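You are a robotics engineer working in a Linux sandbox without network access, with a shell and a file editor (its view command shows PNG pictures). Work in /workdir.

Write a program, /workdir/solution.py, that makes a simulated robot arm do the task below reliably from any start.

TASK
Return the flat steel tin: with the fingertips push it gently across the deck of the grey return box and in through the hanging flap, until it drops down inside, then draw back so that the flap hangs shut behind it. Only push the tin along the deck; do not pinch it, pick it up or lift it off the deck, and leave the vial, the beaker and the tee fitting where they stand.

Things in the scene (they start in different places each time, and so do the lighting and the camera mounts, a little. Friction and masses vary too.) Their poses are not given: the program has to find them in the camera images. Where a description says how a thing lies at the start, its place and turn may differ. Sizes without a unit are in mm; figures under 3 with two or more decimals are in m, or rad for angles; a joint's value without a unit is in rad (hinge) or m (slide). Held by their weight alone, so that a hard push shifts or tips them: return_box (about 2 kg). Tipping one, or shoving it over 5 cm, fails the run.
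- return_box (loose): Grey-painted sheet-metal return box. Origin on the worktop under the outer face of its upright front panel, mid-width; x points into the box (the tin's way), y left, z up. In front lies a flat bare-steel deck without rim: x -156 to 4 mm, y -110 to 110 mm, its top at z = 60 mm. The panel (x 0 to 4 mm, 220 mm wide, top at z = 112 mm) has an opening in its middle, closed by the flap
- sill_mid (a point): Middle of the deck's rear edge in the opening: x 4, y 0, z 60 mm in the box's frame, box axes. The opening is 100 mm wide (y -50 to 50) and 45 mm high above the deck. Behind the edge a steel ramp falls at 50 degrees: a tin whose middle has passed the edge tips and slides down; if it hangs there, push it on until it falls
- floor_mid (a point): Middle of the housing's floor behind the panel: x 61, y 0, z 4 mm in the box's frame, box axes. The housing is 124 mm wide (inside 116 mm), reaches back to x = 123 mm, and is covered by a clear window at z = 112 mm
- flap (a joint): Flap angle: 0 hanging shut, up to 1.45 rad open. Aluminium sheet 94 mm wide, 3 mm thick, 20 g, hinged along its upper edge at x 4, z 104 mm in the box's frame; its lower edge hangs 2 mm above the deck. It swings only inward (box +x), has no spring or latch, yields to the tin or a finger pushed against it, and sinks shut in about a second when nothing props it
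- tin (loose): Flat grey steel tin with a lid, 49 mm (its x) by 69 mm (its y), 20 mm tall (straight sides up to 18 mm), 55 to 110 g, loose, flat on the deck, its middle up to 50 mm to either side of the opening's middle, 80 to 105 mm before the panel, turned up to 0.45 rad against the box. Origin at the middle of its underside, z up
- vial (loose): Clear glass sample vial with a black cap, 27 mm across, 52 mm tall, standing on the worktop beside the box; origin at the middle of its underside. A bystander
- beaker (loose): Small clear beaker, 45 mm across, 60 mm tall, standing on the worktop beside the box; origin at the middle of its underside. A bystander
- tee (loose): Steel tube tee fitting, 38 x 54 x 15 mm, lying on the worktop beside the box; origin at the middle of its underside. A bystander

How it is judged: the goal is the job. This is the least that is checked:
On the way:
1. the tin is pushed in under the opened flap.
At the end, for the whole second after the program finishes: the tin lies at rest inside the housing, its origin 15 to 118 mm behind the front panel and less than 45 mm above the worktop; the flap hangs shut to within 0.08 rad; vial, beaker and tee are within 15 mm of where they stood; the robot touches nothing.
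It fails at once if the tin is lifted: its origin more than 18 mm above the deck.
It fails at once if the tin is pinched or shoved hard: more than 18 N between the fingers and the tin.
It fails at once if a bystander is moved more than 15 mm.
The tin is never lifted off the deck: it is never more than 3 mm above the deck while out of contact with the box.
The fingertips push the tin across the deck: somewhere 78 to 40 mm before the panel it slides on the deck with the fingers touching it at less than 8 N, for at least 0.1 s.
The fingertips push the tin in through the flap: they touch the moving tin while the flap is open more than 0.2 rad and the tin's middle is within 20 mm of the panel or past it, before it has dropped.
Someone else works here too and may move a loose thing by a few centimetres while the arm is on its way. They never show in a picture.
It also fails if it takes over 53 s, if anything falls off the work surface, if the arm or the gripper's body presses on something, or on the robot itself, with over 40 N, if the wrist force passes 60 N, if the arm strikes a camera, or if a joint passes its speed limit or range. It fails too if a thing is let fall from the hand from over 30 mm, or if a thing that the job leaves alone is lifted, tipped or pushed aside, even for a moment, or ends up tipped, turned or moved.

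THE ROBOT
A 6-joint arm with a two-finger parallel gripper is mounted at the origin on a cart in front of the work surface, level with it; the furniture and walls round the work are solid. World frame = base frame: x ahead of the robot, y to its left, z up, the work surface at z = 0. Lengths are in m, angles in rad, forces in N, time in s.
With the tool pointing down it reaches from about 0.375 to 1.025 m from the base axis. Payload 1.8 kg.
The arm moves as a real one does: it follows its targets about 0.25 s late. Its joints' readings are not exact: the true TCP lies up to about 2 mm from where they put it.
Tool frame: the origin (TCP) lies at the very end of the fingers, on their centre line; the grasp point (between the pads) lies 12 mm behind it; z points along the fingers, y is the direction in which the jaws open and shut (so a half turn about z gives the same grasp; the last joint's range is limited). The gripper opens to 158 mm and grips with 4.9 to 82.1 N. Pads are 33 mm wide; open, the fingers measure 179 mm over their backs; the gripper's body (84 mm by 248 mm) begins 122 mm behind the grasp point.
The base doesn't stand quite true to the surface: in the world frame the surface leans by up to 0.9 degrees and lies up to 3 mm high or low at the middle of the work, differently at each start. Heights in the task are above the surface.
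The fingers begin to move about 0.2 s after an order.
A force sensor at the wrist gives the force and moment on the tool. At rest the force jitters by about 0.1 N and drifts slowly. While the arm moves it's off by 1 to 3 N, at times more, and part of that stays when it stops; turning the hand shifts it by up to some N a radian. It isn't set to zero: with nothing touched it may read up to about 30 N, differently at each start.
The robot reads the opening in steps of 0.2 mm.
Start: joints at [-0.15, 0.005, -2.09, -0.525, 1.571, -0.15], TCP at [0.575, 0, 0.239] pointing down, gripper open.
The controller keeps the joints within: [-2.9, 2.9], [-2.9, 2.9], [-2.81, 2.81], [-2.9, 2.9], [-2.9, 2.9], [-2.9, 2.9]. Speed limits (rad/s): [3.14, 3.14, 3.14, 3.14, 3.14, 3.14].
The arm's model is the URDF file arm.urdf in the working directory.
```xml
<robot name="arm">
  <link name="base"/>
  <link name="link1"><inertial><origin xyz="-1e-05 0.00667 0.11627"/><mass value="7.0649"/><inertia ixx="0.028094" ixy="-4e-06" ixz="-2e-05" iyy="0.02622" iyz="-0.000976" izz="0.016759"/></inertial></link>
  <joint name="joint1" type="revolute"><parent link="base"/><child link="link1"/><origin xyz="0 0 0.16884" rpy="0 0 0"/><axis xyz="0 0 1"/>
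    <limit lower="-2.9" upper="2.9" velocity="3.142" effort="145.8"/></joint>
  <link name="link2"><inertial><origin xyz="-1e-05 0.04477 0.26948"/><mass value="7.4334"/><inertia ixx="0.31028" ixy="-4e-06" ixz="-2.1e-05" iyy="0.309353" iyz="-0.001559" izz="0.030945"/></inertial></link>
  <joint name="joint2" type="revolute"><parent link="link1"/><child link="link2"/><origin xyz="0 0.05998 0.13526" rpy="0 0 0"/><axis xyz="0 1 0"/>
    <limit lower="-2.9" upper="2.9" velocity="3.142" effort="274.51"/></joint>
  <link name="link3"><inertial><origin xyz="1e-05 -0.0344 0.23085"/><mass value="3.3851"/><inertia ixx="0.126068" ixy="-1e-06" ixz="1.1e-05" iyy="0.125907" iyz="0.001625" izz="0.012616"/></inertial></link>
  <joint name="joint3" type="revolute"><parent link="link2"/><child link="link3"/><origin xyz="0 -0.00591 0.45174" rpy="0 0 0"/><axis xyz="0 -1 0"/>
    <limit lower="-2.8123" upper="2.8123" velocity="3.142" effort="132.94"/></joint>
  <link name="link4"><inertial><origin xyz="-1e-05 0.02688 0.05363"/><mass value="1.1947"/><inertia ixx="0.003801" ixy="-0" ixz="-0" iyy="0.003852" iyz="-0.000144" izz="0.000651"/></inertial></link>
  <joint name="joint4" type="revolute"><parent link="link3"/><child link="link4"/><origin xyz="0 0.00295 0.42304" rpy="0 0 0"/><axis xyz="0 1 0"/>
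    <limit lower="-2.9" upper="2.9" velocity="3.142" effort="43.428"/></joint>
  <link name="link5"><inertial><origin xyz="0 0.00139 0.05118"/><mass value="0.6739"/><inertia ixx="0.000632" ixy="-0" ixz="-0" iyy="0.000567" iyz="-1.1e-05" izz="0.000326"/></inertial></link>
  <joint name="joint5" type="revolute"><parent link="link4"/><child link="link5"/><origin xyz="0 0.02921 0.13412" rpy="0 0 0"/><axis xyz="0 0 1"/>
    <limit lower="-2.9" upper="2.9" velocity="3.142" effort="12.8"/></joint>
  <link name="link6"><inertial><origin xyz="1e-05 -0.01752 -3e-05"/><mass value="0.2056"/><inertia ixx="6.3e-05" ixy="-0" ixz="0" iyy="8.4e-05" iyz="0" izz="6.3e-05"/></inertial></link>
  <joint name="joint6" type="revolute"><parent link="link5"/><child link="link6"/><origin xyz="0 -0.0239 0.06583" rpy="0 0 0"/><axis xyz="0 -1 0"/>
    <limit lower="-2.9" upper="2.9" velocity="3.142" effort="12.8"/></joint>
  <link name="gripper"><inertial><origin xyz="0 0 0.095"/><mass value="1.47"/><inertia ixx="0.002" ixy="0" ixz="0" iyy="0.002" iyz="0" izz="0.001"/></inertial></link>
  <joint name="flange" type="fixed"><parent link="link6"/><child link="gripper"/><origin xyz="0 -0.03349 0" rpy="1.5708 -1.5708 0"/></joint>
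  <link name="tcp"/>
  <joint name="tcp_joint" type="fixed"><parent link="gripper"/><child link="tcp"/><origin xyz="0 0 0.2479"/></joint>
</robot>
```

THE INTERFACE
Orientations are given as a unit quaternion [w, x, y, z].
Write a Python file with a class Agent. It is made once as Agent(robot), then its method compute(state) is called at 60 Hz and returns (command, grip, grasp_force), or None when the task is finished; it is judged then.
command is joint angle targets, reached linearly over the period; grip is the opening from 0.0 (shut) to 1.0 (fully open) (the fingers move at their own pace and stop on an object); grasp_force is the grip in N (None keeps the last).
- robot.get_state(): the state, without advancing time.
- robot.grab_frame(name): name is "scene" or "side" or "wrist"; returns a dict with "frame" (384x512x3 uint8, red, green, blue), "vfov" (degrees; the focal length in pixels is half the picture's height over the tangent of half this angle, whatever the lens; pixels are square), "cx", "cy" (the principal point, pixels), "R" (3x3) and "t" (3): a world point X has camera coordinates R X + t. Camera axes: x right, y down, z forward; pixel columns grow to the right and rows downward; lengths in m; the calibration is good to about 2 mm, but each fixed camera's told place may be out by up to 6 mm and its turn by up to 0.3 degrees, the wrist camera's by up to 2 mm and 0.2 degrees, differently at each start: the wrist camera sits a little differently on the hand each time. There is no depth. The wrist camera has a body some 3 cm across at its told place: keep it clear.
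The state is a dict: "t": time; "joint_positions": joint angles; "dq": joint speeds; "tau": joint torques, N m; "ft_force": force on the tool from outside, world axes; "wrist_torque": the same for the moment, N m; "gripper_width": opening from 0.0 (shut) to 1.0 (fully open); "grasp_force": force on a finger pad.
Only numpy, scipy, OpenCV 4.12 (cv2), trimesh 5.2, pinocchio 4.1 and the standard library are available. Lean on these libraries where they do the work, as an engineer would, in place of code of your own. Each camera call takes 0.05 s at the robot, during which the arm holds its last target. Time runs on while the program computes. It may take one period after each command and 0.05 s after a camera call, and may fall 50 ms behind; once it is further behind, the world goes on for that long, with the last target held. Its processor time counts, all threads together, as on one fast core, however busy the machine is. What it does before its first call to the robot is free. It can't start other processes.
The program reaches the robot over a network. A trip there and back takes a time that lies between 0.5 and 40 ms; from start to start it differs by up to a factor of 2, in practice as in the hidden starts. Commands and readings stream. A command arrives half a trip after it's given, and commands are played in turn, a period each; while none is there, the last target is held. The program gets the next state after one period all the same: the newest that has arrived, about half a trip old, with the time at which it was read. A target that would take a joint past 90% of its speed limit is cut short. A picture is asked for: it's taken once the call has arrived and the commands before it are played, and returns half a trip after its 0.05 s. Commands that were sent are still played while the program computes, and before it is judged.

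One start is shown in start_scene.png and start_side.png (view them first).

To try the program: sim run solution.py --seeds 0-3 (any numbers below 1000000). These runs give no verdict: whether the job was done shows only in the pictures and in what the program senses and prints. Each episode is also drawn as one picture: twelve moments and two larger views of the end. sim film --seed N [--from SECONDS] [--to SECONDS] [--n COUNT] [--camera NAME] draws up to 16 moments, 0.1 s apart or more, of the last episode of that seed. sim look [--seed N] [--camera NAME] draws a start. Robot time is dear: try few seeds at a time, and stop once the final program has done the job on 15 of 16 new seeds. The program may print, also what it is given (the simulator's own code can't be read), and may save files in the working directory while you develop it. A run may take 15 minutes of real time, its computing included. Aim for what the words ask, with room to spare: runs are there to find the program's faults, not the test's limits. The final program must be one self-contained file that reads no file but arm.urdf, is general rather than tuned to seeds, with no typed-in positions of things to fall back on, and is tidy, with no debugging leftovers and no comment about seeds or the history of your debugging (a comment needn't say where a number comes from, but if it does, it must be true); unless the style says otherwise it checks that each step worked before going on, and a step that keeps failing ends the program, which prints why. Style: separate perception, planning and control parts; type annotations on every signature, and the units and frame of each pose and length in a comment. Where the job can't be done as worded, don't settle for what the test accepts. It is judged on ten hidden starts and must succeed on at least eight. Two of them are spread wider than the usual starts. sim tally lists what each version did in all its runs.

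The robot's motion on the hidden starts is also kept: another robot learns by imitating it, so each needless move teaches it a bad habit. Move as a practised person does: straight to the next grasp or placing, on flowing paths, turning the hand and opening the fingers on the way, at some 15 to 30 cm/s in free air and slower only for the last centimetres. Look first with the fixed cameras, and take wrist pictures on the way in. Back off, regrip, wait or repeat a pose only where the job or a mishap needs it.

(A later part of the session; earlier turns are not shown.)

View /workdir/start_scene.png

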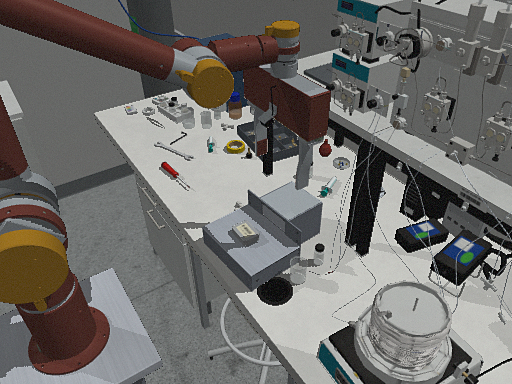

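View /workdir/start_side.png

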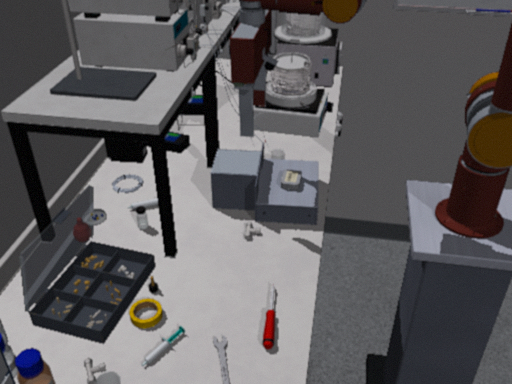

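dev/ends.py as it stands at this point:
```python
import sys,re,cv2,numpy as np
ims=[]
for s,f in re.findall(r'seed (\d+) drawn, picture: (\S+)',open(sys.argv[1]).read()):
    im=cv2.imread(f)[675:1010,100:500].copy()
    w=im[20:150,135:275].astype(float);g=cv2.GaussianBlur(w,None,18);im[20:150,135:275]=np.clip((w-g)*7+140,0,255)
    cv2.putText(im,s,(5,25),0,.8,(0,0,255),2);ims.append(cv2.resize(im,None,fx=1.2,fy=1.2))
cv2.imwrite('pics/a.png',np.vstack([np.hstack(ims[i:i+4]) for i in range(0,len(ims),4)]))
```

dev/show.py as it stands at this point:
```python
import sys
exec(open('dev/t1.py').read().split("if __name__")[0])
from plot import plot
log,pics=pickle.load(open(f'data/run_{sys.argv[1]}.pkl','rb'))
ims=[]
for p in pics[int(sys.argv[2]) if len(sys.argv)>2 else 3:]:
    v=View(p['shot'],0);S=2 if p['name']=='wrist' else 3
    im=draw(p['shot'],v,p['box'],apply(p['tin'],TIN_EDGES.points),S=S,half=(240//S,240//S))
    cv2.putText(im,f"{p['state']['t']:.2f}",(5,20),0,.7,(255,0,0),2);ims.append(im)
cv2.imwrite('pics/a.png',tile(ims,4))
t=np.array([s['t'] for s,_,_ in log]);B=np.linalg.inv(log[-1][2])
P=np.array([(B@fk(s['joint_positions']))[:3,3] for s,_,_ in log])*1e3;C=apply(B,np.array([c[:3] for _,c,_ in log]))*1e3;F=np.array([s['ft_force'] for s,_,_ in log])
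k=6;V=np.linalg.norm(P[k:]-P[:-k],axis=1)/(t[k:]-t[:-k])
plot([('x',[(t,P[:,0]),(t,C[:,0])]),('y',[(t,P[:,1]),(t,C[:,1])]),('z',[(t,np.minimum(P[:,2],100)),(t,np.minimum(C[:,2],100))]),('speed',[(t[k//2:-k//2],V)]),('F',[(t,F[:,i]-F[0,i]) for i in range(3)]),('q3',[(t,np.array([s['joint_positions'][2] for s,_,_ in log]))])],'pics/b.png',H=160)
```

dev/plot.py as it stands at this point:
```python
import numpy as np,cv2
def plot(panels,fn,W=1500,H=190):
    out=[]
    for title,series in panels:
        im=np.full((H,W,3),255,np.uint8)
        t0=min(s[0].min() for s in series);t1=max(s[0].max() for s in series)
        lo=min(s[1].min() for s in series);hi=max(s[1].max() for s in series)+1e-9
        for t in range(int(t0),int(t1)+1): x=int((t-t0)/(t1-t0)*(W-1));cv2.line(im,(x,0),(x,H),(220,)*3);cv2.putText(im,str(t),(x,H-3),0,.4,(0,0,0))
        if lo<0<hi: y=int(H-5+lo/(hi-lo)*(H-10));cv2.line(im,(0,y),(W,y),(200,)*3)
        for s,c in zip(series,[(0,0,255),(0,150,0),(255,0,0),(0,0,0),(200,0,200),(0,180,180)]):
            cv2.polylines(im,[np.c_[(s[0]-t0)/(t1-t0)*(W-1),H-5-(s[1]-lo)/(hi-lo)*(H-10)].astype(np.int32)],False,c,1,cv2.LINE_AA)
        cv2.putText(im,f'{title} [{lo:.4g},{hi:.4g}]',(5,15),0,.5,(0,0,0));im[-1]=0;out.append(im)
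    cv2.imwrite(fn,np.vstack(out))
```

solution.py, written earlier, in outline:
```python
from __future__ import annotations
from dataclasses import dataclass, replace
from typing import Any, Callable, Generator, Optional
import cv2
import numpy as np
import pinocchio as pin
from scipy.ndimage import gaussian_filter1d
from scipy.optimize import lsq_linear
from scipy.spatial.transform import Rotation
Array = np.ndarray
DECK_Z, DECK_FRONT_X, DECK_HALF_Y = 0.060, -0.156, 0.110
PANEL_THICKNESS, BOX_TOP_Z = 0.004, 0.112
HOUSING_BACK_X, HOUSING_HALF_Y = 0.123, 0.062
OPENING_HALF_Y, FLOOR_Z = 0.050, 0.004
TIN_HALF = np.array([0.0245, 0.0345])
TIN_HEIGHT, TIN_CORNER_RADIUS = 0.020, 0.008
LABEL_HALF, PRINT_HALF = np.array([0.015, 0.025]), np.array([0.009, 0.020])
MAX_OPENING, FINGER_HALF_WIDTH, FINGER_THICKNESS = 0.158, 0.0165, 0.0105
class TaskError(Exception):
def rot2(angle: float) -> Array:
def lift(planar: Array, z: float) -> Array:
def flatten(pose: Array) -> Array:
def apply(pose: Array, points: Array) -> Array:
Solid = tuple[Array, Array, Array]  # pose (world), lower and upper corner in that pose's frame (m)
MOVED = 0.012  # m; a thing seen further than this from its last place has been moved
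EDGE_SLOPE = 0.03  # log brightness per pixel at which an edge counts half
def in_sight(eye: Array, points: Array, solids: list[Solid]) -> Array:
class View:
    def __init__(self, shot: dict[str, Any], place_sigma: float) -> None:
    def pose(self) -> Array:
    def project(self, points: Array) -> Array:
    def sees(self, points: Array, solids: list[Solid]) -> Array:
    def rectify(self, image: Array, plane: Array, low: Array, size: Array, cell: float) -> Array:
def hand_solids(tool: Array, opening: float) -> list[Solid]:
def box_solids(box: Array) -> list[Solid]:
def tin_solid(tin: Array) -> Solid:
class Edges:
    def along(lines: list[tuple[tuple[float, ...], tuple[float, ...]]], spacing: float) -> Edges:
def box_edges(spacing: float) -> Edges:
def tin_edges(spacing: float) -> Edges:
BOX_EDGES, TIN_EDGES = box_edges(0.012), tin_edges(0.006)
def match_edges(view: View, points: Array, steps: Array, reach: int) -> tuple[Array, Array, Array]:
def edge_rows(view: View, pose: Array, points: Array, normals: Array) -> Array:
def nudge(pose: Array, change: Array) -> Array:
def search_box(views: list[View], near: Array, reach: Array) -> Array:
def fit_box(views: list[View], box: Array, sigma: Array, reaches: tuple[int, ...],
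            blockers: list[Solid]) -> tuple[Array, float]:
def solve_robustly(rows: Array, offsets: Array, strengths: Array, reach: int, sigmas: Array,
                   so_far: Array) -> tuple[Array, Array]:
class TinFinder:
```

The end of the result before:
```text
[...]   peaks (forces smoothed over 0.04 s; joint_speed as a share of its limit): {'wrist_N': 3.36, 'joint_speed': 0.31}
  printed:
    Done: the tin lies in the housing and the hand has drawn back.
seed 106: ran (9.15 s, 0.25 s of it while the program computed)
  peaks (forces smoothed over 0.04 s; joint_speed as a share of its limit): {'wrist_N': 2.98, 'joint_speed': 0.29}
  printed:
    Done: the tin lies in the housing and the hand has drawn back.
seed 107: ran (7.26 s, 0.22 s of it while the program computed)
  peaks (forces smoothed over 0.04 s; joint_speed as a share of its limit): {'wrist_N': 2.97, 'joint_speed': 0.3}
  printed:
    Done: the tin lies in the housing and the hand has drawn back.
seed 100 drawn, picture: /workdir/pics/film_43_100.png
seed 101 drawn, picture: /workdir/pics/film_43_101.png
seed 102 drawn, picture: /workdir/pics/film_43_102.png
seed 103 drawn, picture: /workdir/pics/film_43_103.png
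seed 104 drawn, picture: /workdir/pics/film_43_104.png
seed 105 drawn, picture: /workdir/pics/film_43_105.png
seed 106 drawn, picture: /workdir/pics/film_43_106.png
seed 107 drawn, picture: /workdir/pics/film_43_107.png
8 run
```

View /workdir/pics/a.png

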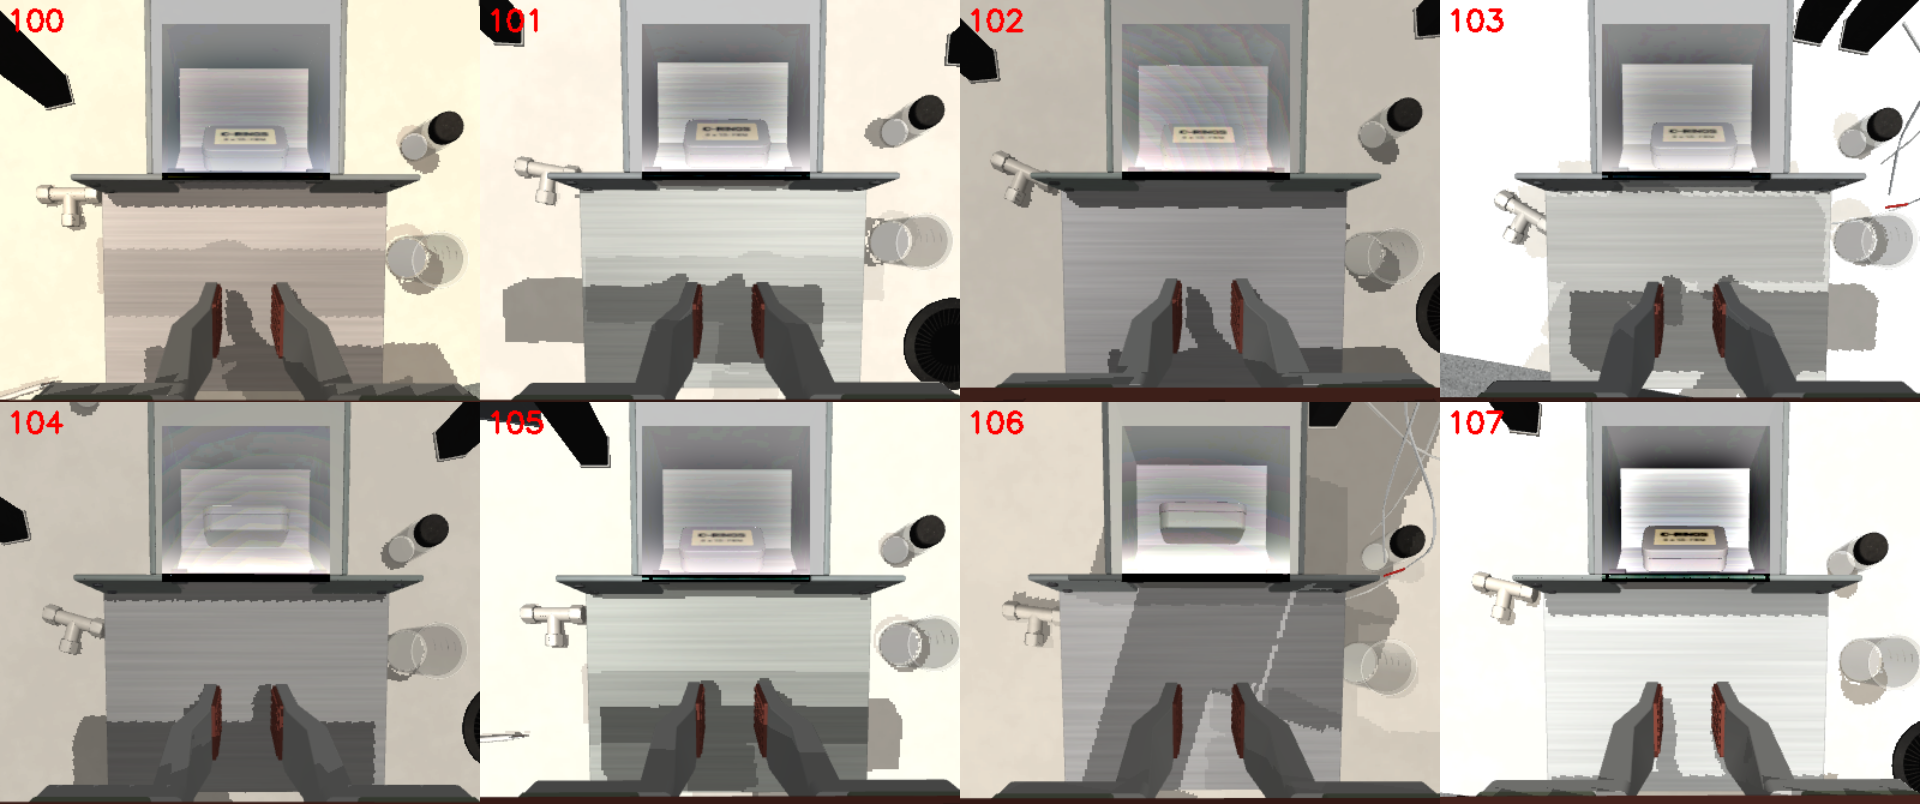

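```bash
cd /workdir; sim run solution.py --seeds 108-115 > out3.txt; grep -vE "printed|picture" out3.txt; python dev/ends.py out3.txt
```

View /workdir/pics/a.png

```text
seed 108: ran (8.32 s, 0.23 s of it while the program computed)
  peaks (forces smoothed over 0.04 s; joint_speed as a share of its limit): {'wrist_N': 5.68, 'joint_speed': 0.26}
    Done: the tin lies in the housing and the hand has drawn back.
seed 109: ran (7.13 s, 0.23 s of it while the program computed)
  peaks (forces smoothed over 0.04 s; joint_speed as a share of its limit): {'wrist_N': 2.38, 'joint_speed': 0.35}
    Done: the tin lies in the housing and the hand has drawn back.
seed 110: ran (8.21 s, 0.23 s of it while the program computed)
  peaks (forces smoothed over 0.04 s; joint_speed as a share of its limit): {'wrist_N': 2.71, 'joint_speed': 0.32}
    Done: the tin lies in the housing and the hand has drawn back.
seed 111: ran (7.73 s, 0.23 s of it while the program computed)
  peaks (forces smoothed over 0.04 s; joint_speed as a share of its limit): {'wrist_N': 3.08, 'joint_speed': 0.34}
    Done: the tin lies in the housing and the hand has drawn back.
seed 112: ran (8.22 s, 0.23 s of it while the program computed)
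  peaks (forces smoothed over 0.04 s; joint_speed as a share of its limit): {'wrist_N': 4.0, 'joint_speed': 0.32}
    Done: the tin lies in the housing and the hand has drawn back.
seed 113: ran (7.55 s, 0.23 s of it while the program computed)
  peaks (forces smoothed over 0.04 s; joint_speed as a share of its limit): {'wrist_N': 3.42, 'joint_speed': 0.31}
    Done: the tin lies in the housing and the hand has drawn back.
seed 114: ran (6.87 s, 0.23 s of it while the program computed)
  peaks (forces smoothed over 0.04 s; joint_speed as a share of its limit): {'wrist_N': 3.3, 'joint_speed': 0.27}
    Done: the tin lies in the housing and the hand has drawn back.
seed 115: ran (7.56 s, 0.21 s of it while the program computed)
  peaks (forces smoothed over 0.04 s; joint_speed as a share of its limit): {'wrist_N': 2.93, 'joint_speed': 0.29}
    Done: the tin lies in the housing and the hand has drawn back.
8 run
```

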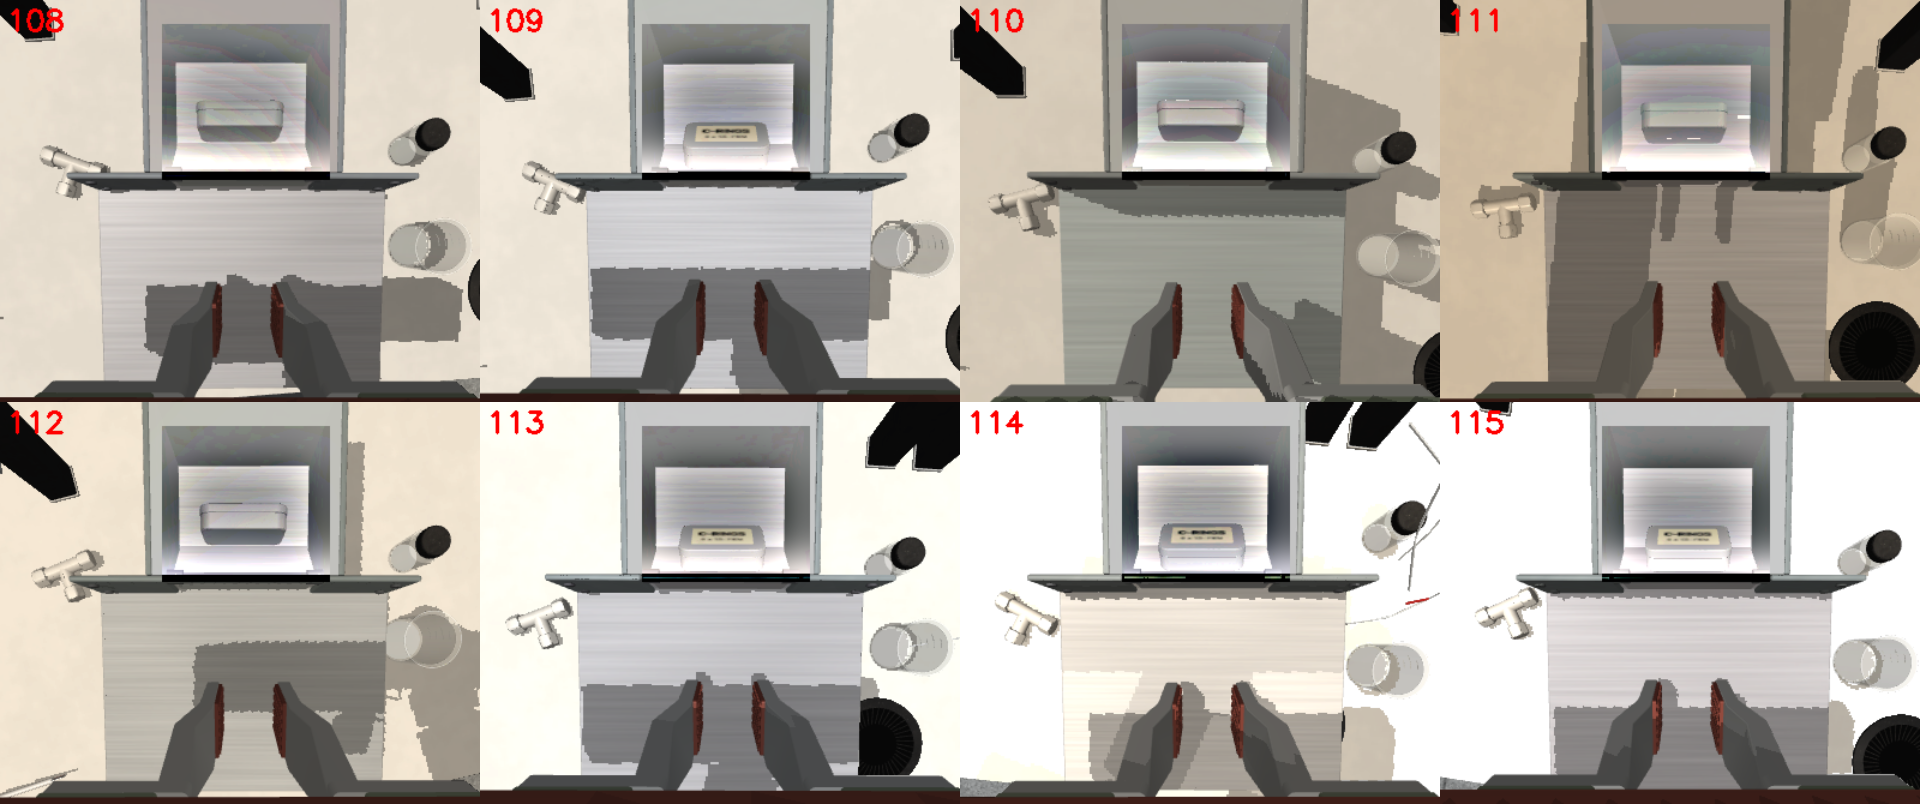

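```bash
cd /workdir; sim run dev/logged.py --seeds 108 | grep -vE "inside" | cut -c1-150; python dev/show.py 24; cat > dev/t16.py <<'E'
import sys,pickle;sys.path.insert(0,'.')
from solution import *
np.set_printoptions(precision=1,suppress=True)
a=Arm();log,_=pickle.load(open('data/run_24.pkl','rb'))
for s,c,b in log:
    F=s['ft_force']-log[0][0]['ft_force']
    if np.linalg.norm(F)>3.2: T=np.linalg.solve(b,a.tool(s['joint_positions']));print(round(s['t'],2),T[:3,3]*1e3,round(T[0,2],2),F)
E
python dev/t16.py
```

View /workdir/pics/b.png

```text
seed 108: ran (8.32 s, 0.23 s of it while the program computed)
  peaks (forces smoothed over 0.04 s; joint_speed as a share of its limit): {'wrist_N': 5.68, 'joint_speed': 0.26}
  printed:
    0.00 survey wrist True 212ms box [557.56 108.34  -0.44  -0.07] tin [-98.96 -42.78   0.35] hand [  26.9 -105.2  237.7] 0.07
    0.59 look_closely wrist True 16ms box [557.54 108.28  -0.44  -0.07] tin [-99.06 -42.5    0.35] hand [  26.3 -105.3  238.8] 0.07
    0.90 look_from_afar scene True 14ms box [557.54 108.28  -0.44  -0.07] tin [-99.06 -42.5    0.35] hand [-10.  -98.4 222.3] 0.13
    1.20 look_from_afar scene True 12ms box [557.54 108.28  -0.44  -0.07] tin [-99.06 -42.5    0.35] hand [-74.1 -82.9 187.5] 0.23
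    1.50 look_closely wrist True 15ms box [558.74 108.37  -0.36  -0.08] tin [-99.35 -43.39   0.36] hand [-128.9  -69.2  139.4] 0.32
    1.81 look_closely wrist True 13ms box [558.8  108.06  -0.25  -0.08] tin [-99.32 -43.34   0.36] hand [-146.9  -65.3   95.4] 0.35
    2.12 look_closely wrist True 12ms box [558.61 107.92  -0.12  -0.08] tin [-99.24 -43.14   0.36] hand [-141.9  -63.5   75.6] 0.36
    2.42 look_closely wrist True 12ms box [558.8  107.8   -0.03  -0.08] tin [-94.74 -38.73   0.42] hand [-129.2  -57.    71.1] 0.43
    2.73 look_closely wrist True 13ms box [558.79 107.67   0.06  -0.08] tin [-82.64 -29.82   0.46] hand [-116.9  -48.3   67.7] 0.46
    3.02 look_closely wrist True 16ms box [558.61 107.64   0.16  -0.08] tin [-67.06 -19.16   0.4 ] hand [-102.4  -35.5   68.4] 0.4
    3.33 look_closely wrist True 16ms box [558.52 107.65   0.23  -0.07] tin [-53.01 -10.08   0.29] hand [-90.  -22.3  68.9] 0.29
    3.64 look_closely wrist True 15ms box [558.46 107.77   0.22  -0.07] tin [-40.01  -3.25   0.14] hand [-78.4 -10.   70.2] 0.14
    Done: the tin lies in the housing and the hand has drawn back.
    saved 24 t 6.9583
seed 108 drawn, picture: /workdir/pics/film_52_108.png
1 run
0.82 [   5.8 -102.5  229.2] -0.0 [ 3.2 -1.6  0. ]
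2.31 [-133.8  -60.5   73.4] 0.07 [-2.  -1.6  2.2]
2.33 [-133.2  -60.4   73.2] 0.08 [-2.1 -2.1  1.9]
2.34 [-132.4  -60.1   73. ] 0.08 [-2.2 -2.5  2.1]
2.61 [-124.   -52.7   67.8] 0.1 [-3.4 -1.1  1.7]
2.62 [-123.4  -52.4   67.6] 0.1 [-3.9 -1.4  2.2]
2.64 [-122.7  -52.1   67.5] 0.1 [-3.7 -2.1  2.7]
2.66 [-121.8  -51.7   67.5] 0.1 [-3.3 -2.   2.6]
3.96 [-66.5  -1.3  70. ] 0.13 [-2.2 -0.1  2.5]
3.98 [-65.6  -1.2  70. ] 0.13 [-2.7  0.1  2.9]
3.99 [-64.8  -1.1  69.9] 0.13 [-2.7  0.3  2.9]
4.01 [-63.9  -1.   69.9] 0.13 [-2.6  0.2  3.2]
4.03 [-63.   -0.9  69.8] 0.13 [-2.8  0.4  2.9]
4.04 [-62.1  -0.9  69.7] 0.13 [-2.9  0.7  3.2]
4.06 [-61.2  -0.8  69.6] 0.13 [-2.6  0.7  3. ]
4.08 [-60.3  -0.8  69.5] 0.13 [-2.8  0.6  3.7]
4.09 [-59.4  -0.8  69.5] 0.13 [-3.4  0.1  3.9]
4.11 [-58.5  -0.8  69.4] 0.13 [-3.   0.2  3.8]
4.12 [-57.6  -0.8  69.3] 0.13 [-3.3 -0.   3.8]
4.14 [-56.7  -0.7  69.3] 0.13 [-2.8  0.2  3.7]
4.16 [-55.7  -0.7  69.3] 0.13 [-3.5 -0.4  3.9]
4.17 [-54.8  -0.7  69.2] 0.13 [-2.8  0.2  3.3]
4.19 [-53.9  -0.6  69.2] 0.13 [-3.5 -0.   4.1]
4.21 [-52.9  -0.6  69.1] 0.13 [-3.1 -0.2  3.9]
4.22 [-52.   -0.6  69.1] 0.13 [-3.7 -0.3  4. ]
4.24 [-51.1  -0.5  69.1] 0.13 [-3.4 -0.3  2.9]
4.26 [-50.1  -0.4  69. ] 0.13 [-3.4 -0.5  3.7]
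4.28 [-49.2  -0.3  69. ] 0.13 [-3.2 -0.4  3.5]
4.29 [-48.3  -0.2  69. ] 0.13 [-3.2 -0.6  3.8]
4.31 [-47.3  -0.1  69. ] 0.13 [-3.4 -0.6  4.3]
4.33 [-46.4  -0.   68.9] 0.13 [-2.7 -0.5  3.3]
4.34 [-45.4   0.1  68.9] 0.13 [-2.8 -0.6  3.8]
4.36 [-44.5   0.2  68.9] 0.13 [-2.6 -0.6  3.1]
4.38 [-43.6   0.3  68.8] 0.13 [-3.1 -0.6  3.5]
4.39 [-42.6   0.4  68.8] 0.13 [-3.6 -0.4  3.8]
4.41 [-41.6   0.5  68.8] 0.13 [-4.4 -0.6  4.1]
4.42 [-40.7   0.7  68.8] 0.13 [-4.2 -0.5  3.7]
4.44 [-39.7   0.8  68.8] 0.13 [-3.9 -0.5  4.2]
4.46 [-38.8   1.   68.8] 0.13 [-3.6 -0.7  3.8]
4.47 [-37.8   1.1  68.8] 0.13 [-3.3 -0.1  3.8]
4.49 [-36.9   1.2  68.8] 0.13 [-3.3 -0.2  4.5]
4.51 [-35.9   1.3  68.8] 0.13 [-3.  -0.1  3.3]
4.53 [-34.9   1.3  68.7] 0.13 [-3.1  0.1  3.8]
4.54 [-33.9   1.3  68.7] 0.13 [-2.8  0.4  3.7]
4.56 [-32.9   1.3  68.7] 0.13 [-2.8  0.1  3.4]
4.58 [-31.9   1.2  68.7] 0.13 [-2.4  0.2  3. ]
4.59 [-30.9   1.1  68.8] 0.13 [-2.5  0.6  2.7]
4.61 [-30.    1.   68.7] 0.13 [-2.1 -0.   2.8]
4.66 [-27.5   0.7  68.8] 0.13 [-1.9 -0.1  2.6]
4.67 [-26.8   0.6  68.8] 0.13 [-2.1  0.   2.5]
4.71 [-25.6   0.3  68.8] 0.13 [-2.  -0.2  2.8]
4.72 [-25.2   0.2  68.8] 0.13 [-1.9  0.1  2.9]
4.74 [-24.7   0.2  68.8] 0.13 [-1.9  0.5  3. ]
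4.76 [-24.4   0.1  68.8] 0.13 [-2.3  0.8  3.4]
```

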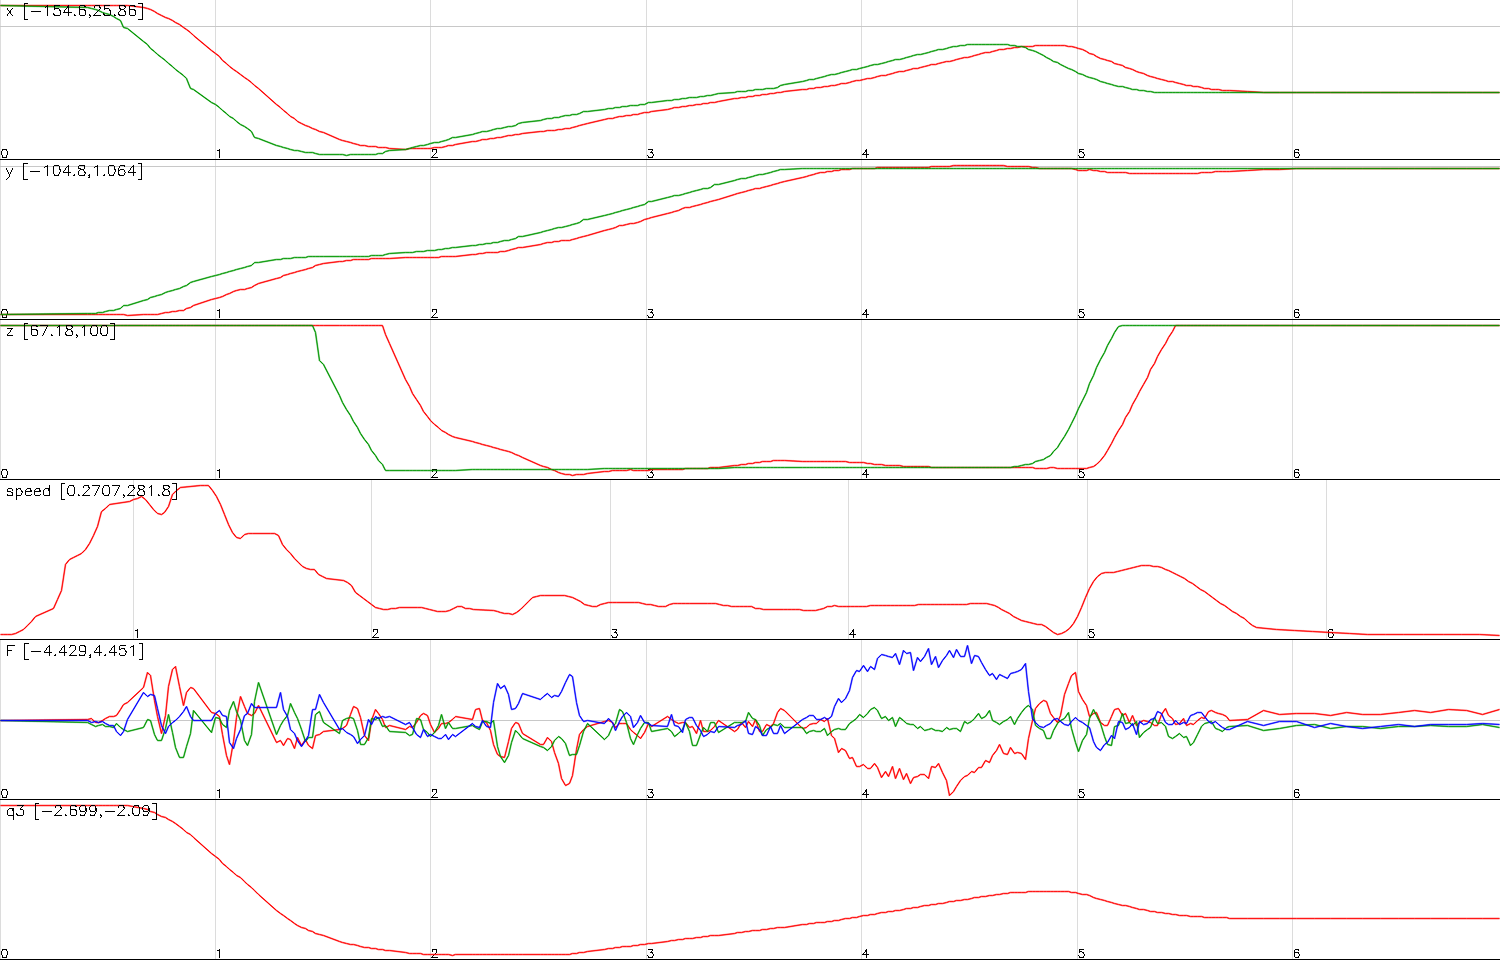

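```bash
cd /workdir; cat > dev/t17.py <<'E'
import sys,pickle;sys.path.insert(0,'.')
from solution import *
from plot import plot
from scipy.optimize import minimize
from scipy.signal import lfilter
a=Arm();pan=[]
def load(k):
    log,_=pickle.load(open(f'data/run_{k}.pkl','rb'));a.stop_at(log[0][0]['joint_positions']);C=[]
    for s,c,b in log:
        a.target=c;a.follow(c[None],0.,0.);C.append(a.advance(.01).copy())
    t=np.array([s['t'] for s,_,_ in log]);return t,np.array(C),np.array([s['joint_positions'] for s,_,_ in log]),log
def resp(t,C,d,t1,t2):
    g=np.arange(0,t[-1],.002);u=C[np.clip(np.searchsorted(t,g-d,'right')-1,0,None)];u0=u[0];u=u-u0
    for tau in(t1,t2): k=np.exp(-.002/abs(tau));u=lfilter([1-k],[1,-k],u,axis=0)
    return np.array([np.interp(t,g,x) for x in (u+u0).T]).T
t,C,Q,log=load(24)
r=minimize(lambda p:np.abs(resp(t,C,*p)-Q).mean(),[.1,.12,.03],method='Nelder-Mead');print(r.x,r.fun)
for k in(24,21,23):
    t,C,Q,log=load(k);M=resp(t,C,*r.x);B=np.linalg.inv(log[-1][2])
    Z=lambda X:np.minimum([(B@a.tool(q))[2,3]*1e3 for q in X],80)
    pan+=[(f'{k} err q2 q3 q4',[(t,np.clip(Q-M,-.02,.02)[:,i]) for i in(1,2,3)]),('z meas, model',[(t,Z(Q)),(t,Z(M))]),('Fx Fz',[(t,np.array([s['ft_force'][i]-log[0][0]['ft_force'][i] for s,_,_ in log])) for i in(0,2)])]
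plot(pan,'pics/b.png',H=140)
E
python dev/t17.py
```

View /workdir/pics/b.png

```text
[0.1095912  0.12941426 0.02960737] 0.0018537367856000602
```

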